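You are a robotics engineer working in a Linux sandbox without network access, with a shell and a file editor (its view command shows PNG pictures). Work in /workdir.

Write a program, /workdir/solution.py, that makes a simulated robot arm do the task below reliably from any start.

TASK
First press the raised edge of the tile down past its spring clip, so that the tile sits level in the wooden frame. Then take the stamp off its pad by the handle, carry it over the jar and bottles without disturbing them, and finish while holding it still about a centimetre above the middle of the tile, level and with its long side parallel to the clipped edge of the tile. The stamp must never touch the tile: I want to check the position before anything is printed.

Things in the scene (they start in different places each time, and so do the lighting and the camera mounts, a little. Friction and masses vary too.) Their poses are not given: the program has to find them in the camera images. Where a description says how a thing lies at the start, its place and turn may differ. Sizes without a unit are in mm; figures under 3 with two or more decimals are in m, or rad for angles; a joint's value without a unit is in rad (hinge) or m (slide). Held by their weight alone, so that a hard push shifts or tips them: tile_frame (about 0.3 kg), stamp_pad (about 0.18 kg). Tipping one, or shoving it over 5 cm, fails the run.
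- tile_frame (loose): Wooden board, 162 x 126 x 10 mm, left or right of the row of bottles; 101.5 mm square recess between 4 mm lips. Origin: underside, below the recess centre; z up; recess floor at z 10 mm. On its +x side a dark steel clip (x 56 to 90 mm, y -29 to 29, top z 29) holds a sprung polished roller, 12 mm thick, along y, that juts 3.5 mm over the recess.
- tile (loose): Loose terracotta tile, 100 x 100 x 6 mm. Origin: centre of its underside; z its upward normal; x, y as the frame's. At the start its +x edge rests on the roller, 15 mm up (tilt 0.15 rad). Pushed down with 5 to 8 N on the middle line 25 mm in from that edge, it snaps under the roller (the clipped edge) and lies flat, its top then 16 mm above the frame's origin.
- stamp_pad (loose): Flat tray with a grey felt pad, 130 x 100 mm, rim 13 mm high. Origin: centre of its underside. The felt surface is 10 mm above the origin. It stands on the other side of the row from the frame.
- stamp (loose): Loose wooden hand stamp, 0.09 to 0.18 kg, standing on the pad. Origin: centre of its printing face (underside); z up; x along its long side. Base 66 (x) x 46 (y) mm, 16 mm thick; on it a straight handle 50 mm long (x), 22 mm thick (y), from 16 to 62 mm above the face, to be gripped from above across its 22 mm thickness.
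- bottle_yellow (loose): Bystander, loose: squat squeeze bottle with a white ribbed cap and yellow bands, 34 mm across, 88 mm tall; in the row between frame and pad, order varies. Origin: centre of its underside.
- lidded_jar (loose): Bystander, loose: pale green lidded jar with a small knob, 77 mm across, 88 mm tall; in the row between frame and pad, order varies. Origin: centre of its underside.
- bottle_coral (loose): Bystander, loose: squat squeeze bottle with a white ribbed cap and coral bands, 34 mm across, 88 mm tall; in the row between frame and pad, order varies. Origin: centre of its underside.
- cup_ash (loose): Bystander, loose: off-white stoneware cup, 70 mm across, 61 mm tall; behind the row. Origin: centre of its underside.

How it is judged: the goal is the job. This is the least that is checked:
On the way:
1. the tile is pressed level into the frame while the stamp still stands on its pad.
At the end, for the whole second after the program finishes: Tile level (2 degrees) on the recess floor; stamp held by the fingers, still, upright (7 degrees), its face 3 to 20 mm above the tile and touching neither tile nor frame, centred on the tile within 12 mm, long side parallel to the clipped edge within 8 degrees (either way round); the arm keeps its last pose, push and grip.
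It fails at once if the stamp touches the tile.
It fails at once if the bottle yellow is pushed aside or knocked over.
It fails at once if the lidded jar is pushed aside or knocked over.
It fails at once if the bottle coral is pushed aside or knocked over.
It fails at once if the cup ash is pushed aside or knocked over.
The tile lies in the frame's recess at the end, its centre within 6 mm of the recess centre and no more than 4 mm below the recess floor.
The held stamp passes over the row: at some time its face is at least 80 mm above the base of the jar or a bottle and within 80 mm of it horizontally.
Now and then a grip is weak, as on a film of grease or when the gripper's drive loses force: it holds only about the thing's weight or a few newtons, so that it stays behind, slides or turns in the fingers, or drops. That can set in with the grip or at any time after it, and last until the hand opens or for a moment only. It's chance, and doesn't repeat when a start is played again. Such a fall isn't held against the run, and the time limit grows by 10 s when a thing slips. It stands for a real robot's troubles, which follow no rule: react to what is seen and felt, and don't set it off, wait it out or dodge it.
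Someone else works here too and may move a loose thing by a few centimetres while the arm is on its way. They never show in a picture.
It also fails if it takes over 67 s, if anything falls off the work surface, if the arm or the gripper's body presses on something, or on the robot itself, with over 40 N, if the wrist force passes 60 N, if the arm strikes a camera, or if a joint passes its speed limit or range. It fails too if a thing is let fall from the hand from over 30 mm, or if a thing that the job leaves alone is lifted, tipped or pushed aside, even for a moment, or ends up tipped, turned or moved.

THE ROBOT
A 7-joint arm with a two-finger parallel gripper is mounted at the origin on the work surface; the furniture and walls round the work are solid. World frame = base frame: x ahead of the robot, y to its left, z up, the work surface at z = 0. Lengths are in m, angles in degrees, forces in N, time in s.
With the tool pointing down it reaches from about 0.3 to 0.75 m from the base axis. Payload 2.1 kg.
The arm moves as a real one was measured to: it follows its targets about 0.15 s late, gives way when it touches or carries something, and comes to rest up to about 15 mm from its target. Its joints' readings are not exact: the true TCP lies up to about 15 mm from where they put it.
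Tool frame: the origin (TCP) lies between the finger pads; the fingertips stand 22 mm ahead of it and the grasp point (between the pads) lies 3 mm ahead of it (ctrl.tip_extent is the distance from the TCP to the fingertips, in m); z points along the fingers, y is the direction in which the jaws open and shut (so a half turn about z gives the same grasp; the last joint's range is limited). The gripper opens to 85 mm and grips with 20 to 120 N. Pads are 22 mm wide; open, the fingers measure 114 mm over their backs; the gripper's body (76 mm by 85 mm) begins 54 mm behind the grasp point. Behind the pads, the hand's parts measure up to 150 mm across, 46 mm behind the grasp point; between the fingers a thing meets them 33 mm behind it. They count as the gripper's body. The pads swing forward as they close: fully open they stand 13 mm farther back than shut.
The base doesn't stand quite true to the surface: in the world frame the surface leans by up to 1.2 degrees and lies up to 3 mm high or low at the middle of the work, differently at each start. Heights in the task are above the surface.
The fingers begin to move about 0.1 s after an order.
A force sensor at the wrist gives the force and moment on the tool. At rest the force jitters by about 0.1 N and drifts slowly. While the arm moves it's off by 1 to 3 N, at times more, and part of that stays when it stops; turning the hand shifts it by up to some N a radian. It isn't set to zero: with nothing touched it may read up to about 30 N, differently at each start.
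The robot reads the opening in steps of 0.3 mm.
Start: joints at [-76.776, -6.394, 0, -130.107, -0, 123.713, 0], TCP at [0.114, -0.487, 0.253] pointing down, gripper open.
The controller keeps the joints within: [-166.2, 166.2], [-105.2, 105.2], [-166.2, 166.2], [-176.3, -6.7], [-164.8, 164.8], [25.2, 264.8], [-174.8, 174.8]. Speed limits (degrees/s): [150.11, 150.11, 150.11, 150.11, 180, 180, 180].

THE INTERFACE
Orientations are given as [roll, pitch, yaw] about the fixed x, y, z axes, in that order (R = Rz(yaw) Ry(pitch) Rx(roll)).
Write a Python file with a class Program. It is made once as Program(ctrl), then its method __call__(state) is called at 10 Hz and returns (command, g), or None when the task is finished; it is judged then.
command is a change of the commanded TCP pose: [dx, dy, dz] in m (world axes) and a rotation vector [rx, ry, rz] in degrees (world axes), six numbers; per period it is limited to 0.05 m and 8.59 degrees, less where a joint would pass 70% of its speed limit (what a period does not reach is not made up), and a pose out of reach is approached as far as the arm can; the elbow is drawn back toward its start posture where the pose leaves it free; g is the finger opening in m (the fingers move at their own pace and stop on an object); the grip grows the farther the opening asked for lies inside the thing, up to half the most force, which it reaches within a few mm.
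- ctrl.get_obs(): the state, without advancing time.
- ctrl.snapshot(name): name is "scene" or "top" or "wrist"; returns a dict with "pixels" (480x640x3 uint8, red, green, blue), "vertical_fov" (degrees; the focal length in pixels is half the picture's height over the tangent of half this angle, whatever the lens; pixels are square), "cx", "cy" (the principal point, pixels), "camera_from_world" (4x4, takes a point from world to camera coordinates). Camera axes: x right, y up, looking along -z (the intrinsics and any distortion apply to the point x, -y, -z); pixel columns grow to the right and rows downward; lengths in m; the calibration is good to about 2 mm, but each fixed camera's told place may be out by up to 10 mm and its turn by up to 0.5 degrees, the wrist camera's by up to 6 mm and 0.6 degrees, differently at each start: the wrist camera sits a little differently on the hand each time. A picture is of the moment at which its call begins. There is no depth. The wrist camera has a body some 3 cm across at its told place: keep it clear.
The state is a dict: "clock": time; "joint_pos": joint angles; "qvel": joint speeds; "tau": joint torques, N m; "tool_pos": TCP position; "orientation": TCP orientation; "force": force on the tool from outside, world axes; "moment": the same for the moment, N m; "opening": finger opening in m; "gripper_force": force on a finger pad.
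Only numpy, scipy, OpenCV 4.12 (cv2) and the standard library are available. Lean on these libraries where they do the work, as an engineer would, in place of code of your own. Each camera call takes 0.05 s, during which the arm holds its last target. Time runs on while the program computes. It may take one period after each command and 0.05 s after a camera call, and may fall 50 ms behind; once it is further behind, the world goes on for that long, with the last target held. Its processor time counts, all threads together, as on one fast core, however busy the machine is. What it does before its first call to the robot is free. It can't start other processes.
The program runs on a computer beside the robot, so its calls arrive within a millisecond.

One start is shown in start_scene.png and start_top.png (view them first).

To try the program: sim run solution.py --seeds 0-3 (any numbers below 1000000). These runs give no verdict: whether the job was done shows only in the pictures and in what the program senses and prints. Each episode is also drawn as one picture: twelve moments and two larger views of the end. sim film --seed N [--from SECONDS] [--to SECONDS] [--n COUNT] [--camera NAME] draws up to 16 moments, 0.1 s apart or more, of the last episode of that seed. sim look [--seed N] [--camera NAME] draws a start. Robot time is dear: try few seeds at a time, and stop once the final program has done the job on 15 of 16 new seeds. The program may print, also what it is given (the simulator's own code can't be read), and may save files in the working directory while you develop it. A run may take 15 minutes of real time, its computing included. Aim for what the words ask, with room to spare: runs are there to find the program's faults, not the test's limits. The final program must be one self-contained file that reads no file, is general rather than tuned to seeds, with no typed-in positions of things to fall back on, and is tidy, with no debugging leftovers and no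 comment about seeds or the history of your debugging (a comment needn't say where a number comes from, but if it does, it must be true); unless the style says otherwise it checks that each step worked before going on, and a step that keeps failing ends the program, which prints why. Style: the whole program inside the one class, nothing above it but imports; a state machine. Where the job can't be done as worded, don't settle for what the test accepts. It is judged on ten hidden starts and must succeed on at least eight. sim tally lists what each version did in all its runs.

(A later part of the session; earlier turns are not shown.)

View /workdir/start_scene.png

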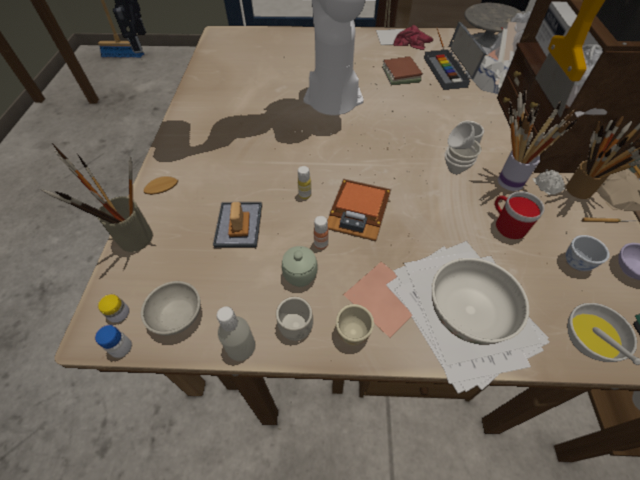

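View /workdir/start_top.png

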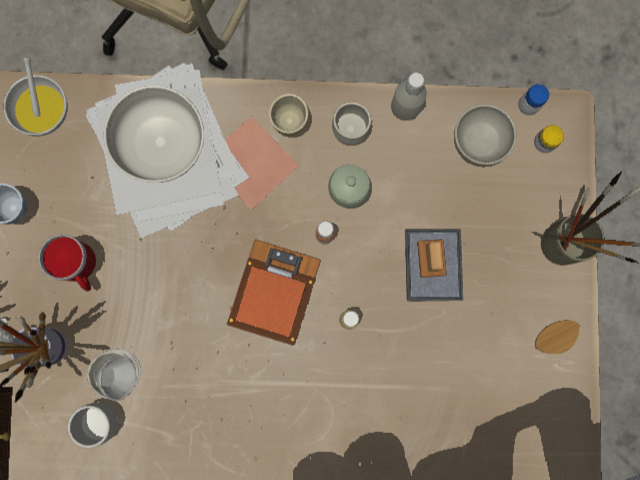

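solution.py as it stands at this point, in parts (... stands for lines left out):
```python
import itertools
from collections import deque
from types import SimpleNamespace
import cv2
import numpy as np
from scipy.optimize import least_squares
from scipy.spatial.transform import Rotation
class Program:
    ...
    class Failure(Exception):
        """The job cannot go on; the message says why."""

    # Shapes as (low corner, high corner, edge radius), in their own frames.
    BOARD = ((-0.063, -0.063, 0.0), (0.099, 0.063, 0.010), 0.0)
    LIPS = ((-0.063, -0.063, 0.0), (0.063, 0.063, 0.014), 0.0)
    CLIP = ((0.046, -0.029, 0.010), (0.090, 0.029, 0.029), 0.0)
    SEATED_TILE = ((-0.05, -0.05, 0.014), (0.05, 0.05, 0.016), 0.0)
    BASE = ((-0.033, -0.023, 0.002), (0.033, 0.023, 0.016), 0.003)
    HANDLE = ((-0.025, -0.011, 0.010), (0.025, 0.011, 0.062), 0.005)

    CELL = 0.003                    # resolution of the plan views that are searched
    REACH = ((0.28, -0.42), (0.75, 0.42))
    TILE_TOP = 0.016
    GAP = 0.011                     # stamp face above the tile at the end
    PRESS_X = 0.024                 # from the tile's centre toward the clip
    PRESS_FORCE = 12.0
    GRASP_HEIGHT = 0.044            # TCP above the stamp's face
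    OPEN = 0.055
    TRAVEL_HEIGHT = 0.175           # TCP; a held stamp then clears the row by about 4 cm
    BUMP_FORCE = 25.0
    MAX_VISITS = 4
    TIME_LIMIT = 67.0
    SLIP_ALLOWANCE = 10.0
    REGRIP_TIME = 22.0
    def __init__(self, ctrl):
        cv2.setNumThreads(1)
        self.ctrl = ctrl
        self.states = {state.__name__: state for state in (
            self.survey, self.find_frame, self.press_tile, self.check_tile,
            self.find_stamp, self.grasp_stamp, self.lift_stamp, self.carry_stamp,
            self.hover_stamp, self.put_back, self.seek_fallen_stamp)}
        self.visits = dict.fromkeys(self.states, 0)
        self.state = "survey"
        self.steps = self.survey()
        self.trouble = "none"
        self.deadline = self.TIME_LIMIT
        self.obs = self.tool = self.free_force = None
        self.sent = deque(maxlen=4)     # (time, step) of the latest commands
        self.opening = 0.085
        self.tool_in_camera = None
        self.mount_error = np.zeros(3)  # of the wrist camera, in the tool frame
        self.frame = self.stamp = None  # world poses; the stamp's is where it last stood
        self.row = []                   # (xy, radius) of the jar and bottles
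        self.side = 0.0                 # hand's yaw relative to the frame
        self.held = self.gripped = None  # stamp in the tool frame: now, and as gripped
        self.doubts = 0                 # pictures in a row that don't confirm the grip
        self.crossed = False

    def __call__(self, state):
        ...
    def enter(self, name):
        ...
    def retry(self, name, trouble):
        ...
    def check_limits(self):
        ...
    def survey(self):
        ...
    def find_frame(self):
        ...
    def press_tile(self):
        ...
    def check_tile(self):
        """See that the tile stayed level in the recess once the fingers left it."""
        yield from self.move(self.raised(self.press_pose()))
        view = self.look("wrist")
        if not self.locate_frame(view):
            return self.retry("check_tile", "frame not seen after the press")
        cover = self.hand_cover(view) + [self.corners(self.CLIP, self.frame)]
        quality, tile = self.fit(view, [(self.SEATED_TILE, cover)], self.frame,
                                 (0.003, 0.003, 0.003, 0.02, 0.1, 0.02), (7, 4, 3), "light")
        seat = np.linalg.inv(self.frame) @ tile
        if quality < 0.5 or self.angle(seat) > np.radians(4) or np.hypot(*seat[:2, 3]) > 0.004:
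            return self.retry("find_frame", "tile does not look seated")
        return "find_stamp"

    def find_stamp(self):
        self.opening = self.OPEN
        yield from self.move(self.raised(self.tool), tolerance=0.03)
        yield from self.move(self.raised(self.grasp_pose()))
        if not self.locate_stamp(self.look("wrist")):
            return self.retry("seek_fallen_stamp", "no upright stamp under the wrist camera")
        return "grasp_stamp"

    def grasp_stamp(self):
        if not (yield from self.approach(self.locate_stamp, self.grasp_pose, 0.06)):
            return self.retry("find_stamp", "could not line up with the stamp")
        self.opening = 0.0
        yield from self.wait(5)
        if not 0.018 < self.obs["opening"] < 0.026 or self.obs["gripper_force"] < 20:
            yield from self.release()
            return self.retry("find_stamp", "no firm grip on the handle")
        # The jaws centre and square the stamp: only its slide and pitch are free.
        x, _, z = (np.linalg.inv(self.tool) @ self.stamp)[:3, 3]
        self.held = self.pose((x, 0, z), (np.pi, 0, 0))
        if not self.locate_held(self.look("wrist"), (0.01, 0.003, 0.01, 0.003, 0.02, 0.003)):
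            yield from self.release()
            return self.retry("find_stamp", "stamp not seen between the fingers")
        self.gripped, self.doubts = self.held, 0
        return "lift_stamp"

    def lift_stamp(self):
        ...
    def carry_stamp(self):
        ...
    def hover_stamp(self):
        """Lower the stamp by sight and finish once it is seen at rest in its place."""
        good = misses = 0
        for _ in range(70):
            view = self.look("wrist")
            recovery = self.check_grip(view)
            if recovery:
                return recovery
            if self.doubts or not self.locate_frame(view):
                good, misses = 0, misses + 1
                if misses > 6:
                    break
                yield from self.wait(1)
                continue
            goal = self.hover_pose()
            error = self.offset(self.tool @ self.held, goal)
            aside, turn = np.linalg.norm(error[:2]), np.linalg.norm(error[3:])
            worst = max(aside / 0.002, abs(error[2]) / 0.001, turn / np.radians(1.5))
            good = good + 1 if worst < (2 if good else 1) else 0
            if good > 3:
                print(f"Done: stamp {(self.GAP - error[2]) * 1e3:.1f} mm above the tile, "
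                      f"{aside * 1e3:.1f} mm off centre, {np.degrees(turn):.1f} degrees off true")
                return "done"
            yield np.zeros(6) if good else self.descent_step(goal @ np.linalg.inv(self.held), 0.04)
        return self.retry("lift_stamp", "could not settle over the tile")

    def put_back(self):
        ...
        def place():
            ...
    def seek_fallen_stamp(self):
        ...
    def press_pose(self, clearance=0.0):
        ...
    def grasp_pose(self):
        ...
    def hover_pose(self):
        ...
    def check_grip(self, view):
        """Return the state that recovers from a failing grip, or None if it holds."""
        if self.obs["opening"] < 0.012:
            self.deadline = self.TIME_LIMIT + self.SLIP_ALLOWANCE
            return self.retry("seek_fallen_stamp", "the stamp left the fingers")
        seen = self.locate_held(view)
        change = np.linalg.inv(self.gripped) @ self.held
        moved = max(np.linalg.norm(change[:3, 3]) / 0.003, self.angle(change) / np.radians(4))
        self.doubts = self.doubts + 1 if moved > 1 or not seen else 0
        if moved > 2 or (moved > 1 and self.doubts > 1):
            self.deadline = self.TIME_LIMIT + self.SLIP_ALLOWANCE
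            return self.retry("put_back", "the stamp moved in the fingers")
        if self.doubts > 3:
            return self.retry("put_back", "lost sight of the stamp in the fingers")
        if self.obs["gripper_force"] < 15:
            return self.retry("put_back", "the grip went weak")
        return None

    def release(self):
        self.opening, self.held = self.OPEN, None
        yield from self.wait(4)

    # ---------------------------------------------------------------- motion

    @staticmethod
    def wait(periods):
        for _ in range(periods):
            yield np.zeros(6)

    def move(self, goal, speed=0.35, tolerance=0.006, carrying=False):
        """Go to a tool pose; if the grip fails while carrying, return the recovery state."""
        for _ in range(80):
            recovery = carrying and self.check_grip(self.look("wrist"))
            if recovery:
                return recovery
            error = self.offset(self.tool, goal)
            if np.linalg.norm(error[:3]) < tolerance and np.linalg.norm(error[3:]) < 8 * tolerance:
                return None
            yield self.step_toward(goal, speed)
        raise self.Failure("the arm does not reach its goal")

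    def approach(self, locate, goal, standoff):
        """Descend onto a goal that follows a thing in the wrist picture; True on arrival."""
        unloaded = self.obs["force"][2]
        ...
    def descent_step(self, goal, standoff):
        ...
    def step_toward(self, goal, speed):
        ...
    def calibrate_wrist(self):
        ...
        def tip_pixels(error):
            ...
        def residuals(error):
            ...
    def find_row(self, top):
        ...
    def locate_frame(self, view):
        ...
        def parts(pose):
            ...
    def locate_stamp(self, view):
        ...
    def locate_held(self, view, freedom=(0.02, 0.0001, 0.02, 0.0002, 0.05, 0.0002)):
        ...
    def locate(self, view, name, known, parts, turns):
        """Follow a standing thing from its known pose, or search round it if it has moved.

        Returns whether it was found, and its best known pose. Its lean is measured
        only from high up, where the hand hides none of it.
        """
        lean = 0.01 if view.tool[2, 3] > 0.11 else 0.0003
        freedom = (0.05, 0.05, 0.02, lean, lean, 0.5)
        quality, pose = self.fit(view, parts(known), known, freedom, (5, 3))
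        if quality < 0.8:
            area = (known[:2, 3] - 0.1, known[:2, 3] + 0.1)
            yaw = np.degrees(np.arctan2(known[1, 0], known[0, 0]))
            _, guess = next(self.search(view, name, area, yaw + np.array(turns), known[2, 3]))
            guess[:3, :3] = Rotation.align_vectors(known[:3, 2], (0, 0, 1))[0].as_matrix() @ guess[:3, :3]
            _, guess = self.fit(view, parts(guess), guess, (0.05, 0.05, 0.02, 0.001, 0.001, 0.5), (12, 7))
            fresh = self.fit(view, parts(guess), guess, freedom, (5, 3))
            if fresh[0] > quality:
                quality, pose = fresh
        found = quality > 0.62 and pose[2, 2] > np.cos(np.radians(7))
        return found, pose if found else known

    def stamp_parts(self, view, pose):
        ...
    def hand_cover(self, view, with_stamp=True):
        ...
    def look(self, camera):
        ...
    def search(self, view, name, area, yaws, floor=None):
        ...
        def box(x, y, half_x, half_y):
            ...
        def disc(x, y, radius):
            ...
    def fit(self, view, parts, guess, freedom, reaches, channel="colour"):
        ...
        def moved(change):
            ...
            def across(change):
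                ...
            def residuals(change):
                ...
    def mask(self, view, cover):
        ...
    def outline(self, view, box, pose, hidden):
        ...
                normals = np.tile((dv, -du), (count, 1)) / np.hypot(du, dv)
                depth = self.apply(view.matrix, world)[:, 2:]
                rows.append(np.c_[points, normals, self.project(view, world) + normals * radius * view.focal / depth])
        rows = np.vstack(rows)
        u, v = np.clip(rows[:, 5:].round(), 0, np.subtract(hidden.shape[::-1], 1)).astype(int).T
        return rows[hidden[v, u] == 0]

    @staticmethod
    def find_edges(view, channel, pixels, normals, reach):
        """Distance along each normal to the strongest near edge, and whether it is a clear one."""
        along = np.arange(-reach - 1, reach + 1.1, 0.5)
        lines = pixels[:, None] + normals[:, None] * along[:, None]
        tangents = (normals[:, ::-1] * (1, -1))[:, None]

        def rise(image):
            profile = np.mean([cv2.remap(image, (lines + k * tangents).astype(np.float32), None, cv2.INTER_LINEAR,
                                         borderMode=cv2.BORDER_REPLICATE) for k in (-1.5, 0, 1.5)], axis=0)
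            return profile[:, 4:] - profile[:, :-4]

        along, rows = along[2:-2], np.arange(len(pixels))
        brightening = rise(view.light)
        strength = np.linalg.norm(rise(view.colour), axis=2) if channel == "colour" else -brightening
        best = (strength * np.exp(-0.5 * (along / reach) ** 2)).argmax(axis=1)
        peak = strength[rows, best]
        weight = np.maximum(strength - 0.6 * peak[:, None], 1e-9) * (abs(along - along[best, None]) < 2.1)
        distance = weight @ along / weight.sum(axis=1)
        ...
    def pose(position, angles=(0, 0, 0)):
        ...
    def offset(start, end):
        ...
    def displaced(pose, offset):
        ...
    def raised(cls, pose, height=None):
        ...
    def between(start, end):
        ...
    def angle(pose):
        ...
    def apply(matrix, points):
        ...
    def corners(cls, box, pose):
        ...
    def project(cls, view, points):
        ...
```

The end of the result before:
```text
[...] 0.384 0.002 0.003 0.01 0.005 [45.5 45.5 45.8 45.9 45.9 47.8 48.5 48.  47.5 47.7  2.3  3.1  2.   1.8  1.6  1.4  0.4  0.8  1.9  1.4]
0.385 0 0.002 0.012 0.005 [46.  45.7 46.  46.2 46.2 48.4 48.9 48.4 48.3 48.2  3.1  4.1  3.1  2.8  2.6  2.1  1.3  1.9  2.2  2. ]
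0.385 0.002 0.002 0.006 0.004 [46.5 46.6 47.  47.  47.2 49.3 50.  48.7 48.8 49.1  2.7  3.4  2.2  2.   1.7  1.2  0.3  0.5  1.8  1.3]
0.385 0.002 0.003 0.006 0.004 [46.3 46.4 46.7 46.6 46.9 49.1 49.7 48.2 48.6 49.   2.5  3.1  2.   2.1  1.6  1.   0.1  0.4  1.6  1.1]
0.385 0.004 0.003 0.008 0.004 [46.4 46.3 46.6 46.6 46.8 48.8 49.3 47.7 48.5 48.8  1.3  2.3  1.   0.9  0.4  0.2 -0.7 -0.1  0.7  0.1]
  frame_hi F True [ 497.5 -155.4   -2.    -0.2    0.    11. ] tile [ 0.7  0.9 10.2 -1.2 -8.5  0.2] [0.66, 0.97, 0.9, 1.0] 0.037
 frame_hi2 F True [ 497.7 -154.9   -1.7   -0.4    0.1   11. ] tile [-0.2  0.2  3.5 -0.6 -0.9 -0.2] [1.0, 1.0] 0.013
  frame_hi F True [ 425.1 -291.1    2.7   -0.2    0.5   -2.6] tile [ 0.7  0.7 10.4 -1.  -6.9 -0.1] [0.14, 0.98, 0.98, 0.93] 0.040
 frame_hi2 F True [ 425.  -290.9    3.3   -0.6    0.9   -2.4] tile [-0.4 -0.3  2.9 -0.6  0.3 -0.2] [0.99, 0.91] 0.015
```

```bash
cd /workdir; sed -i 's/BASE = ((-0.033, -0.023, 0.002)/BASE = ((-0.033, -0.023, 0.003)/; s/HANDLE = ((-0.025, -0.011, 0.010), (0.025, 0.011, 0.062), 0.005)/HANDLE = ((-0.025, -0.011, 0.012), (0.025, 0.011, 0.062), 0.004)/' solution.py
cat > wrap.txt <<'E'


import pickle
Base=Program
def _d(T): return None if T is None else np.r_[T[:3,3]*1e3,Rotation.from_matrix(T[:3,:3]).as_euler('xyz',degrees=True)].round(1)
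class _C:
    def __init__(s,c,o): s.c=c;s.o=o;s.tip_extent=c.tip_extent;s.get_obs=c.get_obs
    def snapshot(s,n):
        r=s.c.snapshot(n);s.o.pics.append((s.o.state,s.o.obs,n,r));return r
class Program(Base):
    def __init__(s,c):
        np.set_printoptions(precision=1,suppress=True,linewidth=200)
        s.pics=[];s.log=[];s.q=[];s.tr=[];super().__init__(_C(c,s))
    def fit(s,*a):
        r=super().fit(*a);s.q.append(round(float(r[0]),2));return r
    def enter(s,n):
        s.tr.append('%s %.1f'%(n,s.obs['clock']));super().enter(n)
    def tamper(s,r): return r
    def __call__(s,st):
        r=s.tamper(super().__call__(st));s.log.append((s.state,st,s.frame,s.stamp,s.held,s.q,r));s.q=[]
        if r is None:
            i=int(s.pics[1][3]['pixels'].sum())%10000
            s.ctrl.snapshot('scene')
            print('id',i,'mount',s.mount_error*1e3,'held',_d(s.held),' '.join(s.tr))
            pickle.dump((s.log,s.pics,s.mount_error,s.row),open('d/r_%d.pkl'%i,'wb'))
        return r
E
cat > lg.py <<'E'
import pickle,sys,numpy as np
from scipy.spatial.transform import Rotation
np.set_printoptions(precision=1,suppress=True,linewidth=250)
def d(T): return None if T is None else np.r_[T[:3,3]*1e3,Rotation.from_matrix(T[:3,:3]).as_euler('xyz',degrees=True)].round(1)
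f=lambda a:'-' if a is None else ' '.join('%.1f'%x for x in a)
log=pickle.load(open('d/r_%s.pkl'%sys.argv[1],'rb'))[0];a,b,k=map(float,sys.argv[2:5])
for s,st,F,S,H,q,r in log[::int(k)]:
    if a<=st['clock']<=b: print('%.2f'%st['clock'],s[:7],f(st['tool_pos']*1e3),'|',f(st['orientation']),'|F',f(st['force']),'|g',f([st['opening']*1e3,st['gripper_force']]),'|',f(d(S if s in('find_stamp','grasp_stamp','put_back') else F)),'|H',f(None if H is None else d(H)[[0,2,4]]),q)
E
cat solution.py wrap.txt > dev.py; sim run dev.py --seeds 0,3
```

```text
seed 0: stopped at 20.86 s: the program stopped with an error, or used up its computing time (20.86 s, 0.06 s of it while the program computed)
  peaks (forces smoothed over 0.04 s; joint_speed as a share of its limit): {'wrist_N': 14.48, 'joint_speed': 0.39}
  printed:
    Traceback (most recent call last):
      File "/workdir/dev.py", line 693, in __call__
        pickle.dump((s.log,s.pics,s.mount_error,s.row),open('d/r_%d.pkl'%i,'wb'))
        ~~~~~~~~~~~^^^^^^^^^^^^^^^^^^^^^^^^^^^^^^^^^^^^^^^^^^^^^^^^^^^^^^^^^^^^^^
    OSError: [Errno 27] File too large
    Done: stamp 11.1 mm above the tile, 0.4 mm off centre, 0.4 degrees off true
    id 8192 mount [-7.5  1.4 -0.7] held [ -1.   -0.3  44.5 179.9  -0.7   0. ] find_frame 0.1 press_tile 2.5 check_tile 7.9 find_stamp 8.6 grasp_stamp 10.9 lift_stamp 13.2 carry_stamp 14.8 hover_stamp 18.2 done 20.8
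seed 3: stopped at 20.12 s: the program stopped with an error, or used up its computing time (20.12 s, 0.07 s of it while the program computed)
  peaks (forces smoothed over 0.04 s; joint_speed as a share of its limit): {'wrist_N': 14.28, 'joint_speed': 0.44}
  printed:
    Traceback (most recent call last):
      File "/workdir/dev.py", line 693, in __call__
        pickle.dump((s.log,s.pics,s.mount_error,s.row),open('d/r_%d.pkl'%i,'wb'))
        ~~~~~~~~~~~^^^^^^^^^^^^^^^^^^^^^^^^^^^^^^^^^^^^^^^^^^^^^^^^^^^^^^^^^^^^^^
    OSError: [Errno 27] File too large
    Done: stamp 11.0 mm above the tile, 0.2 mm off centre, 0.1 degrees off true
    id 6556 mount [-3.8 -0.3 -0.3] held [ -1.3  -0.3  45.1 179.9   0.5   0. ] find_frame 0.1 press_tile 2.7 check_tile 7.9 find_stamp 8.6 grasp_stamp 10.3 lift_stamp 12.9 carry_stamp 14.5 hover_stamp 17.3 done 20.0
seed 0 drawn, picture: /workdir/pics/film_7_0.png
seed 3 drawn, picture: /workdir/pics/film_7_3.png
2 run
```

```bash
cd /workdir; rm d/r_*; python3 - <<'E'
s=open('wrap.txt').read()
s=s.replace("s.o.obs,n,r))","s.o.obs,n,dict(r,pixels=cv2.imencode('.jpg',r['pixels'],[cv2.IMWRITE_JPEG_QUALITY,94,cv2.IMWRITE_JPEG_SAMPLING_FACTOR,cv2.IMWRITE_JPEG_SAMPLING_FACTOR_444])[1])))")
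open('wrap.txt','w').write(s)
E
cat solution.py wrap.txt > dev.py; sim run dev.py --seeds 4-7; ls -la d
```

View /workdir/pics/film_7_0.png

```text
seed 4: ran (22.82 s, 0.07 s of it while the program computed)
  peaks (forces smoothed over 0.04 s; joint_speed as a share of its limit): {'wrist_N': 14.59, 'joint_speed': 0.34}
  printed:
    Done: stamp 11.2 mm above the tile, 1.7 mm off centre, 0.5 degrees off true
    id 3310 mount [-3.  -0.2 -7.2] held [ -2.3   0.1  44.4 179.9  -0.4  -0. ] find_frame 0.1 press_tile 3.9 check_tile 8.6 find_stamp 9.3 grasp_stamp 11.9 lift_stamp 14.6 carry_stamp 16.2 hover_stamp 19.0 done 21.4
seed 5: ran (21.52 s, 0.07 s of it while the program computed)
  peaks (forces smoothed over 0.04 s; joint_speed as a share of its limit): {'wrist_N': 13.81, 'joint_speed': 0.47}
  printed:
    Done: stamp 11.2 mm above the tile, 0.2 mm off centre, 0.1 degrees off true
    id 6926 mount [ 0.1  1.1 -5.7] held [  -1.2   -0.1   43.4 -179.9   -2.1    0.1] find_frame 0.1 press_tile 2.4 check_tile 7.8 find_stamp 8.5 grasp_stamp 10.9 lift_stamp 13.3 carry_stamp 14.9 hover_stamp 17.7 done 20.1
seed 6: ran (20.67 s, 0.07 s of it while the program computed)
  peaks (forces smoothed over 0.04 s; joint_speed as a share of its limit): {'wrist_N': 14.65, 'joint_speed': 0.33}
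  printed:
    Done: stamp 11.6 mm above the tile, 2.0 mm off centre, 0.5 degrees off true
    id 6541 mount [-4.2  1.4  1.4] held [ -2.3  -0.1  44.2 179.9  -0.2   0. ] find_frame 0.1 press_tile 2.5 check_tile 7.4 find_stamp 8.1 grasp_stamp 10.2 lift_stamp 12.4 carry_stamp 14.0 hover_stamp 17.0 done 19.3
seed 7: ran (9.62 s, 0.07 s of it while the program computed)
  peaks (forces smoothed over 0.04 s; joint_speed as a share of its limit): {'wrist_N': 3.69, 'joint_speed': 0.61}
  printed:
    Stopped in find_frame: the arm does not reach its goal
    id 7117 mount [-4.2 -1.9 -1. ] held None find_frame 0.1
seed 4 drawn, picture: /workdir/pics/film_11_4.png
seed 5 drawn, picture: /workdir/pics/film_11_5.png
seed 6 drawn, picture: /workdir/pics/film_11_6.png
seed 7 drawn, picture: /workdir/pics/film_11_7.png
4 run
total 128028
drwxr-xr-x 2 agent agent     4096 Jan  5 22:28 .
drwxr-xr-x 4 agent agent     4096 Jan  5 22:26 ..
-rw-r--r-- 1 agent agent 33471350 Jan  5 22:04 p1.pkl
-rw-r--r-- 1 agent agent 36154254 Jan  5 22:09 p2_370.pkl
-rw-r--r-- 1 agent agent 36152340 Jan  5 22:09 p2_635.pkl
-rw-r--r-- 1 agent agent  6364680 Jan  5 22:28 r_3310.pkl
-rw-r--r-- 1 agent agent  6058979 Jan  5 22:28 r_6541.pkl
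-rw-r--r-- 1 agent agent  7033980 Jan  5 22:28 r_6926.pkl
-rw-r--r-- 1 agent agent   303579 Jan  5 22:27 r_7117.pkl
-rw-r--r-- 1 agent agent  2766385 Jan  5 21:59 start_11732.pkl
-rw-r--r-- 1 agent agent  2766385 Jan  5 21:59 start_4461.pkl
```

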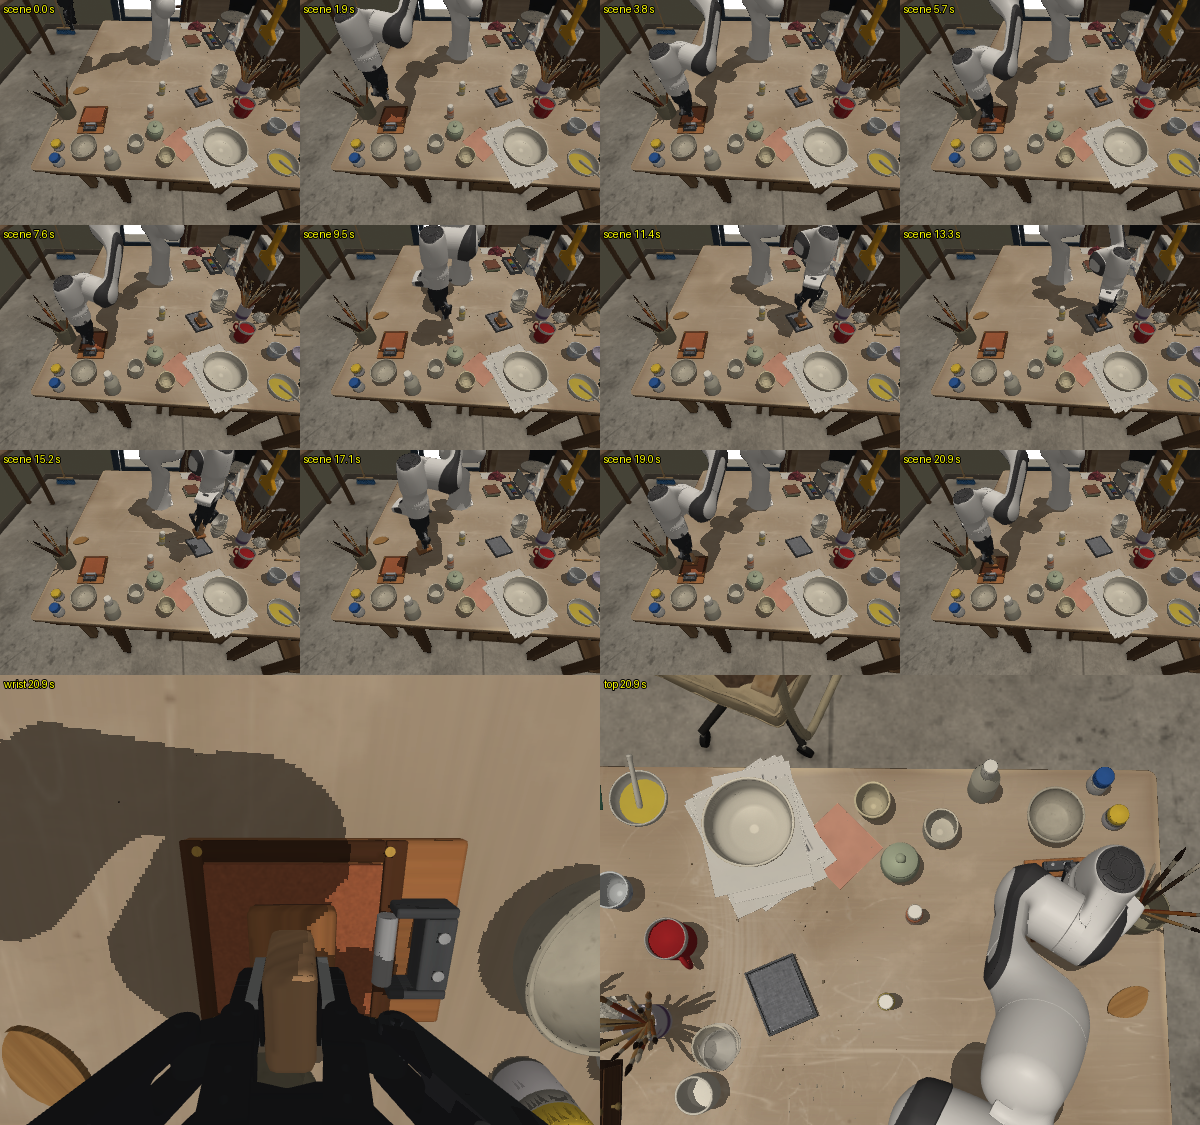

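```bash
cd /workdir; python3 lg.py 7117 0 9 10; python3 lg.py 6926 0 25 2
```

```text
0.00 survey 114.3 -486.6 250.8 | -180.0 0.3 -76.8 |F 1.4 -4.5 0.5 |g 85.4 0.0 | - |H - []
1.17 find_fr 244.1 -288.7 182.6 | 178.6 0.0 -113.0 |F 2.2 -4.9 0.2 |g 0.0 0.0 | 457.0 123.0 0.0 0.0 0.0 18.0 |H - []
2.17 find_fr 403.3 19.2 180.9 | -178.2 -0.1 -167.8 |F 1.3 -6.4 -1.3 |g 0.0 0.0 | 457.0 123.0 0.0 0.0 0.0 18.0 |H - []
3.17 find_fr 473.0 133.8 219.2 | 162.8 -12.1 149.4 |F 2.1 -5.4 0.7 |g 0.0 0.0 | 457.0 123.0 0.0 0.0 0.0 18.0 |H - []
4.17 find_fr 400.5 -52.3 229.3 | -177.0 -2.1 121.6 |F -0.9 -6.7 1.4 |g 0.0 0.0 | 457.0 123.0 0.0 0.0 0.0 18.0 |H - []
5.17 find_fr 371.8 -69.7 213.7 | 178.9 -5.0 116.0 |F 0.2 -5.7 0.0 |g 0.0 0.0 | 457.0 123.0 0.0 0.0 0.0 18.0 |H - []
6.17 find_fr 372.1 -76.0 211.5 | 179.1 -3.9 115.8 |F 0.2 -5.2 0.5 |g 0.0 0.0 | 457.0 123.0 0.0 0.0 0.0 18.0 |H - []
7.17 find_fr 371.6 -76.4 211.2 | 179.0 -3.9 115.7 |F 0.3 -5.3 0.7 |g 0.0 0.0 | 457.0 123.0 0.0 0.0 0.0 18.0 |H - []
8.17 find_fr 371.5 -76.5 211.2 | 179.0 -4.0 115.7 |F 0.2 -5.2 0.7 |g 0.0 0.0 | 457.0 123.0 0.0 0.0 0.0 18.0 |H - []
0.00 survey 114.3 -486.6 250.8 | -180.0 0.3 -76.8 |F 1.1 -5.7 -1.1 |g 85.4 0.0 | - |H - []
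0.38 find_fr 114.4 -486.6 250.7 | 180.0 0.3 -76.8 |F 0.8 -5.9 -0.3 |g 85.1 0.0 | 526.0 -282.0 0.0 0.0 0.0 -6.0 |H - []
0.57 find_fr 136.6 -473.6 226.2 | 179.7 1.0 -82.1 |F -1.2 -7.8 -0.5 |g 58.6 0.0 | 526.0 -282.0 0.0 0.0 0.0 -6.0 |H - []
0.78 find_fr 204.8 -442.7 181.2 | 179.3 0.9 -89.7 |F 1.5 -5.5 -4.4 |g 27.8 0.0 | 526.0 -282.0 0.0 0.0 0.0 -6.0 |H - []
0.97 find_fr 269.8 -413.1 174.3 | 179.9 -0.0 -94.6 |F 0.1 -4.2 -0.5 |g 0.0 0.0 | 526.0 -282.0 0.0 0.0 0.0 -6.0 |H - []
1.18 find_fr 329.7 -381.0 181.5 | -179.3 -0.8 -96.7 |F 0.9 -4.9 0.8 |g 0.0 0.0 | 526.0 -282.0 0.0 0.0 0.0 -6.0 |H - []
1.38 find_fr 392.2 -350.7 182.8 | -178.5 -1.1 -96.9 |F 1.8 -6.2 -1.4 |g 0.0 0.0 | 526.0 -282.0 0.0 0.0 0.0 -6.0 |H - []
1.57 find_fr 457.1 -324.6 176.6 | -178.1 -0.8 -96.5 |F 1.6 -5.5 -1.9 |g 0.0 0.0 | 526.0 -282.0 0.0 0.0 0.0 -6.0 |H - []
1.77 find_fr 516.5 -299.4 173.0 | -178.9 0.1 -96.2 |F 2.3 -5.8 -0.6 |g 0.0 0.0 | 526.0 -282.0 0.0 0.0 0.0 -6.0 |H - []
1.98 find_fr 542.6 -291.2 170.1 | 179.9 0.7 -96.2 |F 2.2 -6.1 -0.9 |g 0.0 0.0 | 526.0 -282.0 0.0 0.0 0.0 -6.0 |H - []
2.17 find_fr 546.7 -293.1 171.2 | 179.4 0.5 -96.3 |F 1.6 -6.2 -1.1 |g 0.0 0.0 | 526.0 -282.0 0.0 0.0 0.0 -6.0 |H - []
2.38 press_t 550.3 -288.5 171.8 | 179.4 0.2 -96.0 |F 1.3 -5.8 -0.7 |g 0.0 0.0 | 527.9 -296.5 -5.0 0.0 0.2 -5.0 |H - [0.44, 0.92, 0.99, 0.96]
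2.73 press_t 546.5 -290.1 164.7 | 178.5 -0.0 -96.3 |F 1.6 -5.4 0.3 |g 0.0 0.0 | 527.9 -296.1 -5.0 0.0 0.4 -5.0 |H - [0.96]
3.02 press_t 544.7 -293.5 113.8 | 178.0 0.7 -96.6 |F 2.2 -6.2 -1.8 |g 0.0 0.0 | 528.6 -294.3 -3.7 -0.1 0.5 -5.0 |H - [0.87]
3.33 press_t 551.7 -294.9 81.8 | 179.1 0.3 -96.0 |F 1.1 -5.9 -0.6 |g 0.0 0.0 | 528.7 -293.1 -3.3 -0.1 0.5 -4.9 |H - [0.93]
3.62 press_t 553.6 -295.7 69.8 | 179.4 -0.2 -95.7 |F 1.1 -5.8 -1.5 |g 0.0 0.0 | 528.8 -292.7 -3.2 -0.1 0.5 -4.9 |H - [0.88]
3.92 press_t 553.8 -296.1 62.5 | 179.4 -0.4 -95.2 |F 1.2 -5.9 -1.3 |g 0.0 0.0 | 528.8 -292.4 -2.9 -0.1 0.5 -4.9 |H - [0.96]
4.22 press_t 553.7 -296.4 60.6 | 179.3 -0.6 -94.7 |F 1.6 -5.9 -1.0 |g 0.0 0.0 | 528.8 -292.3 -3.0 -0.1 0.5 -4.9 |H - [0.98]
4.53 press_t 553.0 -296.4 59.5 | 179.3 -0.8 -94.5 |F 1.4 -5.7 -0.7 |g 0.0 0.0 | 528.9 -292.2 -2.8 -0.1 0.5 -4.9 |H - [1.0]
4.83 press_t 553.1 -295.5 59.0 | 179.3 -0.6 -94.6 |F 1.5 -5.6 -1.2 |g 0.0 0.0 | 528.9 -292.2 -2.8 -0.1 0.5 -4.9 |H - []
5.03 press_t 553.1 -295.5 58.8 | 179.4 -0.5 -94.6 |F 1.5 -5.6 -1.0 |g 0.0 0.0 | 528.9 -292.2 -2.8 -0.1 0.5 -4.9 |H - []
5.22 press_t 552.9 -294.5 57.3 | 179.4 -0.3 -94.7 |F 1.5 -5.8 -0.7 |g 0.0 0.0 | 528.9 -292.2 -2.8 -0.1 0.5 -4.9 |H - []
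5.42 press_t 552.7 -294.1 53.8 | 179.4 -0.1 -94.8 |F 1.4 -5.8 -1.3 |g 0.0 0.0 | 528.9 -292.2 -2.8 -0.1 0.5 -4.9 |H - []
5.62 press_t 552.8 -294.0 50.7 | 179.5 -0.1 -94.9 |F 1.5 -5.9 -1.3 |g 0.0 0.0 | 528.9 -292.2 -2.8 -0.1 0.5 -4.9 |H - []
5.83 press_t 552.8 -293.9 47.9 | 179.5 -0.1 -94.9 |F 1.0 -5.8 2.0 |g -0.0 1.5 | 528.9 -292.2 -2.8 -0.1 0.5 -4.9 |H - []
6.03 press_t 552.8 -293.9 47.6 | 179.5 -0.1 -94.9 |F 0.4 -5.2 3.2 |g -0.0 2.1 | 528.9 -292.2 -2.8 -0.1 0.5 -4.9 |H - []
6.22 press_t 553.0 -293.9 46.3 | 179.6 -0.1 -94.9 |F 1.2 -5.6 1.7 |g -0.0 1.2 | 528.9 -292.2 -2.8 -0.1 0.5 -4.9 |H - []
6.42 press_t 552.9 -293.6 39.6 | 179.6 -0.1 -94.9 |F 1.7 -5.6 -1.5 |g 0.0 0.0 | 528.9 -292.2 -2.8 -0.1 0.5 -4.9 |H - []
6.62 press_t 552.7 -293.6 36.3 | 179.6 -0.1 -94.9 |F 0.6 -5.3 1.9 |g 0.0 1.5 | 528.9 -292.2 -2.8 -0.1 0.5 -4.9 |H - []
6.83 press_t 552.6 -293.6 36.2 | 179.6 -0.1 -94.9 |F 0.2 -5.2 4.9 |g -0.0 3.0 | 528.9 -292.2 -2.8 -0.1 0.5 -4.9 |H - []
7.03 press_t 552.6 -293.6 36.1 | 179.6 -0.1 -94.9 |F -0.4 -4.9 8.5 |g 0.0 4.8 | 528.9 -292.2 -2.8 -0.1 0.5 -4.9 |H - []
7.22 press_t 552.6 -293.6 36.0 | 179.6 -0.1 -94.9 |F -1.0 -4.6 11.4 |g 0.0 6.3 | 528.9 -292.2 -2.8 -0.1 0.5 -4.9 |H - []
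7.42 press_t 552.7 -293.6 36.2 | 179.6 -0.1 -94.9 |F -0.5 -5.0 4.2 |g 0.0 2.7 | 528.9 -292.2 -2.8 -0.1 0.5 -4.9 |H - []
7.62 press_t 555.6 -295.3 39.9 | -180.0 -0.3 -94.9 |F 1.3 -6.2 -2.1 |g 0.0 0.0 | 528.9 -292.2 -2.8 -0.1 0.5 -4.9 |H - []
7.83 check_t 561.5 -298.3 54.4 | -178.9 -0.8 -94.9 |F 1.6 -6.1 -1.4 |g 0.0 0.0 | 528.9 -292.2 -2.8 -0.1 0.5 -4.9 |H - []
8.03 check_t 559.6 -297.6 67.2 | -179.4 -0.6 -94.9 |F 1.8 -5.0 -2.1 |g 0.0 0.0 | 528.9 -292.2 -2.8 -0.1 0.5 -4.9 |H - []
8.22 check_t 557.3 -297.2 102.5 | 180.0 -0.5 -94.9 |F 2.3 -5.2 -3.6 |g 0.0 0.0 | 528.9 -292.2 -2.8 -0.1 0.5 -4.9 |H - []
8.43 check_t 553.5 -295.4 161.1 | 179.7 -0.5 -95.0 |F 2.2 -6.1 -0.5 |g 0.0 0.0 | 528.9 -292.2 -2.8 -0.1 0.5 -4.9 |H - []
8.68 find_st 548.1 -291.3 176.4 | 179.1 -0.1 -94.8 |F 2.0 -6.6 -0.8 |g 0.0 0.0 | 478.0 129.0 10.0 0.0 0.0 18.0 |H - []
8.88 find_st 546.2 -263.6 165.1 | 177.7 0.9 -88.3 |F 2.1 -8.0 0.0 |g 28.1 0.0 | 478.0 129.0 10.0 0.0 0.0 18.0 |H - []
9.07 find_st 542.3 -190.2 167.2 | 176.8 2.3 -77.8 |F 1.5 -6.6 -0.6 |g 54.9 0.0 | 478.0 129.0 10.0 0.0 0.0 18.0 |H - []
9.28 find_st 525.5 -117.7 178.8 | 177.0 2.3 -66.8 |F 1.2 -6.7 -0.5 |g 54.9 0.0 | 478.0 129.0 10.0 0.0 0.0 18.0 |H - []
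9.47 find_st 506.7 -49.2 178.3 | 177.6 2.3 -55.8 |F -0.1 -7.0 -0.8 |g 54.9 0.0 | 478.0 129.0 10.0 0.0 0.0 18.0 |H - []
9.68 find_st 492.9 20.6 174.2 | 178.4 2.2 -44.9 |F 2.0 -6.5 0.3 |g 54.9 0.0 | 478.0 129.0 10.0 0.0 0.0 18.0 |H - []
9.88 find_st 482.2 85.7 175.4 | 179.1 1.8 -34.0 |F 0.1 -4.3 -1.3 |g 54.9 0.0 | 478.0 129.0 10.0 0.0 0.0 18.0 |H - []
10.07 find_st 477.5 113.8 176.8 | 179.5 1.4 -23.3 |F 0.2 -5.8 -0.9 |g 54.9 0.0 | 478.0 129.0 10.0 0.0 0.0 18.0 |H - []
10.28 find_st 477.9 117.4 176.8 | 180.0 1.2 -12.7 |F 0.6 -7.5 -2.0 |g 54.9 0.0 | 478.0 129.0 10.0 0.0 0.0 18.0 |H - []
10.47 find_st 477.4 123.8 176.9 | -179.8 0.9 -1.9 |F 0.8 -6.4 -1.1 |g 54.9 0.0 | 478.0 129.0 10.0 0.0 0.0 18.0 |H - []
10.68 find_st 476.9 128.2 176.4 | -179.6 0.5 8.8 |F 0.4 -6.4 -1.1 |g 54.9 0.0 | 478.0 129.0 10.0 0.0 0.0 18.0 |H - []
10.88 grasp_s 477.4 128.3 175.7 | -179.5 0.2 15.8 |F 0.7 -7.3 -1.2 |g 54.9 0.0 | 482.5 118.7 10.5 0.1 -0.2 19.6 |H - [0.35, 0.87, 1.0, 1.0]
11.22 grasp_s 477.2 126.8 164.1 | -179.3 -0.1 19.1 |F 1.1 -7.6 -0.8 |g 54.9 0.0 | 482.2 119.1 11.1 0.1 -0.3 19.8 |H - [1.0]
11.53 grasp_s 478.2 120.7 112.7 | -179.1 -0.1 20.0 |F 0.0 -6.8 -1.9 |g 54.9 0.0 | 481.3 120.9 13.2 0.0 -0.3 19.9 |H - [1.0]
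11.82 grasp_s 480.4 121.3 71.7 | -179.3 -0.3 21.5 |F 0.3 -7.4 -1.4 |g 54.9 0.0 | 480.6 121.9 14.7 0.0 -0.3 20.0 |H - [0.95]
12.12 grasp_s 481.4 122.1 65.0 | -179.8 -0.5 21.0 |F 1.0 -6.8 -1.0 |g 54.9 0.0 | 480.4 122.1 14.9 0.0 -0.3 20.0 |H - [0.94]
12.43 grasp_s 481.0 121.8 63.3 | 179.9 -0.4 20.3 |F 0.8 -6.9 -1.0 |g 54.9 0.0 | 480.4 122.2 14.9 0.0 -0.3 20.0 |H - [0.94]
12.72 grasp_s 480.6 121.6 59.8 | 179.9 -0.3 20.1 |F 0.8 -7.0 -0.9 |g 54.9 0.0 | 480.4 122.3 15.3 0.0 -0.3 20.0 |H - [0.91]
12.97 grasp_s 480.7 121.6 59.3 | 179.8 -0.3 20.1 |F 0.6 -6.9 -1.1 |g 41.7 0.0 | 480.4 122.3 15.3 0.0 -0.3 20.0 |H - []
13.18 grasp_s 481.1 121.6 59.4 | 179.7 -0.4 20.2 |F 0.3 -6.7 0.3 |g 21.4 58.9 | 480.4 122.3 15.3 0.0 -0.3 20.0 |H - []
13.47 lift_st 481.2 121.7 59.4 | 179.5 -0.4 20.3 |F -1.1 -7.2 3.1 |g 21.4 59.5 | 527.4 -296.0 -5.0 -0.0 0.4 -5.1 |H -1.1 43.4 -1.7 [0.91]
13.78 lift_st 486.6 122.1 66.2 | 179.3 -1.2 20.2 |F 0.4 -7.0 -2.9 |g 21.4 58.6 | 527.4 -296.0 -5.0 -0.0 0.4 -5.1 |H -1.0 43.5 -1.9 [0.9]
14.07 lift_st 489.1 122.9 82.7 | 179.1 -1.7 20.0 |F 0.4 -6.8 -2.8 |g 21.4 58.6 | 527.4 -296.0 -5.0 -0.0 0.4 -5.1 |H -1.2 43.4 -2.6 [0.87, 0.87]
14.43 lift_st 484.6 121.8 97.6 | 179.2 -0.8 19.3 |F 1.5 -7.1 -4.0 |g 21.4 58.6 | 527.4 -296.0 -5.0 -0.0 0.4 -5.1 |H -1.2 43.6 -2.6 [0.86]
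14.72 lift_st 483.2 121.0 156.9 | 178.9 -0.8 19.1 |F 1.3 -5.8 -0.8 |g 21.4 58.6 | 527.4 -296.0 -5.0 -0.0 0.4 -5.1 |H -0.0 44.9 -0.2 [0.91]
15.07 carry_s 477.4 119.9 171.0 | 179.3 -0.2 19.7 |F 0.3 -5.4 -2.8 |g 21.4 58.6 | 527.4 -296.0 -5.0 -0.0 0.4 -5.1 |H 0.0 44.7 0.2 [0.89]
15.38 carry_s 491.7 74.1 173.8 | 179.6 -0.7 11.0 |F 1.0 -6.0 -3.3 |g 21.4 58.7 | 527.4 -296.0 -5.0 -0.0 0.4 -5.1 |H -1.0 43.0 -1.6 [0.88]
15.68 carry_s 518.1 15.1 176.1 | 179.7 -1.1 -4.8 |F 1.0 -9.1 -2.7 |g 21.4 58.6 | 527.4 -296.0 -5.0 -0.0 0.4 -5.1 |H -1.1 43.4 -2.1 [0.89]
16.02 carry_s 528.6 7.6 172.5 | 179.6 -0.5 -14.5 |F 0.8 -5.0 -2.8 |g 21.4 58.6 | 527.4 -296.0 -5.0 -0.0 0.4 -5.1 |H -0.6 44.1 -1.3 [0.88]
16.32 carry_s 528.1 -50.9 174.7 | 179.6 -0.5 -28.2 |F 0.9 -6.6 -2.5 |g 21.4 58.7 | 527.4 -296.0 -5.0 -0.0 0.4 -5.1 |H -1.0 43.5 -2.4 [0.93]
16.62 carry_s 525.1 -128.4 176.5 | 180.0 -0.6 -44.4 |F 0.5 -6.3 -3.3 |g 21.4 58.7 | 527.4 -296.0 -5.0 -0.0 0.4 -5.1 |H -0.7 43.5 -1.4 [0.83]
16.93 carry_s 524.4 -202.3 175.9 | -179.8 -0.5 -60.7 |F 0.9 -6.5 -2.5 |g 21.4 58.7 | 527.4 -296.0 -5.0 -0.0 0.4 -5.1 |H -1.0 43.4 -2.2 [0.89]
17.23 carry_s 525.8 -264.5 174.6 | -179.8 -0.1 -77.0 |F 1.8 -7.5 -2.6 |g 21.4 58.7 | 527.4 -296.0 -5.0 -0.0 0.4 -5.1 |H -0.5 43.6 -0.7 [0.85]
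17.52 carry_s 530.8 -280.1 172.9 | 179.8 0.3 -89.3 |F 1.6 -6.0 -2.1 |g 21.4 58.7 | 527.4 -296.0 -5.0 -0.0 0.4 -5.1 |H -0.7 43.7 -1.3 [0.92]
17.88 hover_s 528.4 -291.4 174.7 | 179.6 0.3 -94.4 |F 1.8 -6.6 -2.1 |g 21.4 58.7 | 527.7 -295.0 -4.6 -0.0 0.7 -5.0 |H -0.9 43.7 -1.4 [0.88, 0.96]
18.18 hover_s 524.0 -289.4 139.9 | 177.5 0.4 -95.2 |F 1.3 -5.3 -1.5 |g 21.4 58.7 | 528.4 -294.2 -3.5 -0.0 0.8 -5.0 |H -1.1 43.1 -1.8 [0.88, 0.96]
18.48 hover_s 528.6 -293.0 92.2 | 177.9 -1.0 -95.1 |F 2.6 -6.6 -3.6 |g 21.4 58.6 | 529.2 -292.5 -2.4 -0.1 0.7 -4.9 |H -1.4 43.1 -2.5 [0.86, 0.98]
18.77 hover_s 531.9 -292.3 78.2 | 179.1 -1.6 -95.2 |F 1.9 -5.9 -2.8 |g 21.4 58.6 | 529.4 -291.9 -2.3 -0.1 0.7 -4.9 |H -1.3 43.3 -2.4 [0.89, 0.93]
19.07 hover_s 531.0 -290.7 73.7 | 179.5 -1.8 -95.1 |F 1.3 -5.5 -2.8 |g 21.4 58.6 | 529.6 -291.7 -2.2 -0.1 0.7 -4.9 |H -1.3 43.3 -2.3 [0.87, 0.98]
19.38 hover_s 530.4 -291.1 70.2 | 179.4 -2.1 -94.9 |F 1.9 -5.5 -2.8 |g 21.4 58.6 | 529.6 -291.6 -2.2 -0.1 0.7 -4.9 |H -1.1 43.3 -1.8 [0.86, 0.98]
19.68 hover_s 530.2 -291.0 69.0 | 179.3 -2.1 -94.8 |F 1.8 -5.6 -2.6 |g 21.4 58.6 | 529.7 -291.6 -2.1 -0.1 0.7 -4.8 |H -1.3 43.4 -2.3 [0.87, 0.96]
19.98 hover_s 530.4 -291.0 68.6 | 179.3 -2.3 -94.8 |F 1.6 -5.8 -2.6 |g 21.4 58.6 | 529.7 -291.5 -2.2 -0.1 0.7 -4.9 |H -1.3 43.3 -2.2 [0.87, 0.93]
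```

```bash
cd /workdir; python3 - <<'E'
s=open('solution.py').read()
def R(a,b):
    global s
    assert s.count(a)==1,a
    s=s.replace(a,b)
R('''    @staticmethod
    def offset(start, end):
        """Shift and rotation vector, in world axes, from one pose to another."""
        turn = Rotation.from_matrix(end[:3, :3] @ start[:3, :3].T)
        return np.r_[end[:3, 3] - start[:3, 3], turn.as_rotvec()]
''','''    @staticmethod
    def yaw(pose):
        return np.arctan2(pose[1, 0], pose[0, 0])

    @classmethod
    def offset(cls, start, end):
        """Shift and turn, in world axes, from one pose to another.

        The turn never passes a yaw of half a circle, where the last joint's range ends.
        """
        swing = np.array([0, 0, cls.yaw(end) - cls.yaw(start)])
        tilt = Rotation.from_rotvec(-swing) * Rotation.from_matrix(end[:3, :3] @ start[:3, :3].T)
        return np.r_[end[:3, 3] - start[:3, 3], tilt.as_rotvec() + swing]
''')
R("yaw = np.degrees(np.arctan2(known[1, 0], known[0, 0]))","yaw = np.degrees(self.yaw(known))")
R('''        x, _, z = (np.linalg.inv(self.tool) @ self.stamp)[:3, 3]
        self.held = self.pose((x, 0, z), (np.pi, 0, 0))
''','''        standing = np.linalg.inv(self.tool) @ self.stamp
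        self.held = self.pose(standing[:3, 3] * (1, 0, 1), (np.pi, -np.arcsin(standing[2, 0]), 0))
''')
R("(0.01, 0.003, 0.01, 0.003, 0.02, 0.003)","(0.01, 0.003, 0.01, 0.003, 0.001, 0.003)")
R("/ 0.003, self.angle(change) / np.radians(4))","/ 0.004, self.angle(change) / np.radians(5))")
R('''            error = self.offset(self.tool @ self.held, goal)
''','''            # One picture shows the pitch poorly, so it is averaged with the pitch as gripped.
            held = self.displaced(self.held, self.offset(self.held, self.gripped) * (0, 0, 0, 0, 0.5, 0))
            error = self.offset(self.tool @ held, goal)
''')
R("self.descent_step(goal @ np.linalg.inv(self.held), 0.04)","self.descent_step(goal @ np.linalg.inv(held), 0.04)")
open('solution.py','w').write(s)
E
cat solution.py wrap.txt > dev.py; sim run dev.py --seeds 7-14 | grep -v -e drawn -e printed
```

```text
seed 7: ran (22.2 s, 0.05 s of it while the program computed)
  peaks (forces smoothed over 0.04 s; joint_speed as a share of its limit): {'wrist_N': 5.68, 'joint_speed': 0.31}
    Done: stamp 11.0 mm above the tile, 1.1 mm off centre, 0.2 degrees off true
    id 7117 mount [-4.2 -1.9 -1. ] held [  -1.3   -0.2   43.9 -180.     0.5   -0.2] find_frame 0.1 press_tile 4.0 check_tile 8.3 find_stamp 9.1 grasp_stamp 11.4 lift_stamp 14.1 carry_stamp 15.7 hover_stamp 18.5 done 20.8
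seed 8: ran (19.47 s, 0.07 s of it while the program computed)
  peaks (forces smoothed over 0.04 s; joint_speed as a share of its limit): {'wrist_N': 6.47, 'joint_speed': 0.47}
    Done: stamp 11.3 mm above the tile, 1.2 mm off centre, 0.6 degrees off true
    id 9134 mount [-5.4 -2.7 -1.4] held [  -1.9   -0.5   43.1 -179.9    0.3   -0.1] find_frame 0.1 press_tile 1.9 check_tile 6.2 find_stamp 6.9 grasp_stamp 8.8 lift_stamp 11.2 carry_stamp 12.8 hover_stamp 15.8 done 18.1
seed 9: ran (20.47 s, 0.07 s of it while the program computed)
  peaks (forces smoothed over 0.04 s; joint_speed as a share of its limit): {'wrist_N': 15.36, 'joint_speed': 0.52}
    Done: stamp 11.4 mm above the tile, 0.1 mm off centre, 0.4 degrees off true
    id 7816 mount [-4.   2.  -1.1] held [  -0.7   -0.1   44.3 -179.9   -0.3    0.1] find_frame 0.1 press_tile 2.7 check_tile 7.7 find_stamp 8.4 grasp_stamp 10.1 lift_stamp 12.7 carry_stamp 14.3 hover_stamp 16.8 done 19.1
seed 10: ran (19.72 s, 0.07 s of it while the program computed)
  peaks (forces smoothed over 0.04 s; joint_speed as a share of its limit): {'wrist_N': 14.29, 'joint_speed': 0.35}
    Done: stamp 11.3 mm above the tile, 0.2 mm off centre, 0.4 degrees off true
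    id 3017 mount [-8.1 -4.4 -6. ] held [  -1.3   -0.5   44.5 -180.    -0.9   -0.2] find_frame 0.1 press_tile 2.8 check_tile 7.4 find_stamp 8.1 grasp_stamp 9.7 lift_stamp 11.9 carry_stamp 13.5 hover_stamp 16.0 done 18.3
seed 11: ran (26.26 s, 0.06 s of it while the program computed)
  peaks (forces smoothed over 0.04 s; joint_speed as a share of its limit): {'wrist_N': 14.18, 'joint_speed': 0.32}
    14.4 s, lift_stamp: the grip went weak
    Done: stamp 11.1 mm above the tile, 1.8 mm off centre, 0.5 degrees off true
    id 349 mount [-9.2  1.4 -4.4] held [  -0.6   -0.2   43.9 -179.9    0.5    0.1] find_frame 0.1 press_tile 4.0 check_tile 9.0 find_stamp 9.7 grasp_stamp 12.1 lift_stamp 14.2 put_back 14.4 find_stamp 14.9 grasp_stamp 15.8 lift_stamp 18.3 carry_stamp 19.9 hover_stamp 22.6 done 24.9
seed 12: ran (20.63 s, 0.08 s of it while the program computed)
  peaks (forces smoothed over 0.04 s; joint_speed as a share of its limit): {'wrist_N': 6.41, 'joint_speed': 0.26}
    Done: stamp 11.3 mm above the tile, 1.4 mm off centre, 0.5 degrees off true
    id 1463 mount [-1.5 -0.9  1.5] held [ -2.2  -0.2  44.7 180.   -1.    0.1] find_frame 0.1 press_tile 2.5 check_tile 6.6 find_stamp 7.3 grasp_stamp 9.7 lift_stamp 12.2 carry_stamp 13.8 hover_stamp 16.9 done 19.2
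seed 13: ran (20.37 s, 0.07 s of it while the program computed)
  peaks (forces smoothed over 0.04 s; joint_speed as a share of its limit): {'wrist_N': 13.69, 'joint_speed': 0.29}
    Done: stamp 11.5 mm above the tile, 1.0 mm off centre, 0.3 degrees off true
    id 3179 mount [-4.3  2.8 -0.4] held [  -0.5   -0.1   44.1 -179.9    0.3    0.1] find_frame 0.1 press_tile 2.5 check_tile 7.1 find_stamp 7.8 grasp_stamp 9.9 lift_stamp 12.3 carry_stamp 13.9 hover_stamp 16.7 done 19.0
seed 14: ran (20.65 s)
  peaks (forces smoothed over 0.04 s; joint_speed as a share of its limit): {'wrist_N': 13.31, 'joint_speed': 0.37}
    Done: stamp 11.1 mm above the tile, 1.5 mm off centre, 0.6 degrees off true
    id 7916 mount [-6.4  0.9 -1.1] held [ -0.7  -0.3  44.7 180.   -1.    0. ] find_frame 0.1 press_tile 2.6 check_tile 7.4 find_stamp 8.1 grasp_stamp 10.2 lift_stamp 12.7 carry_stamp 14.3 hover_stamp 16.6 done 19.2
8 run
```

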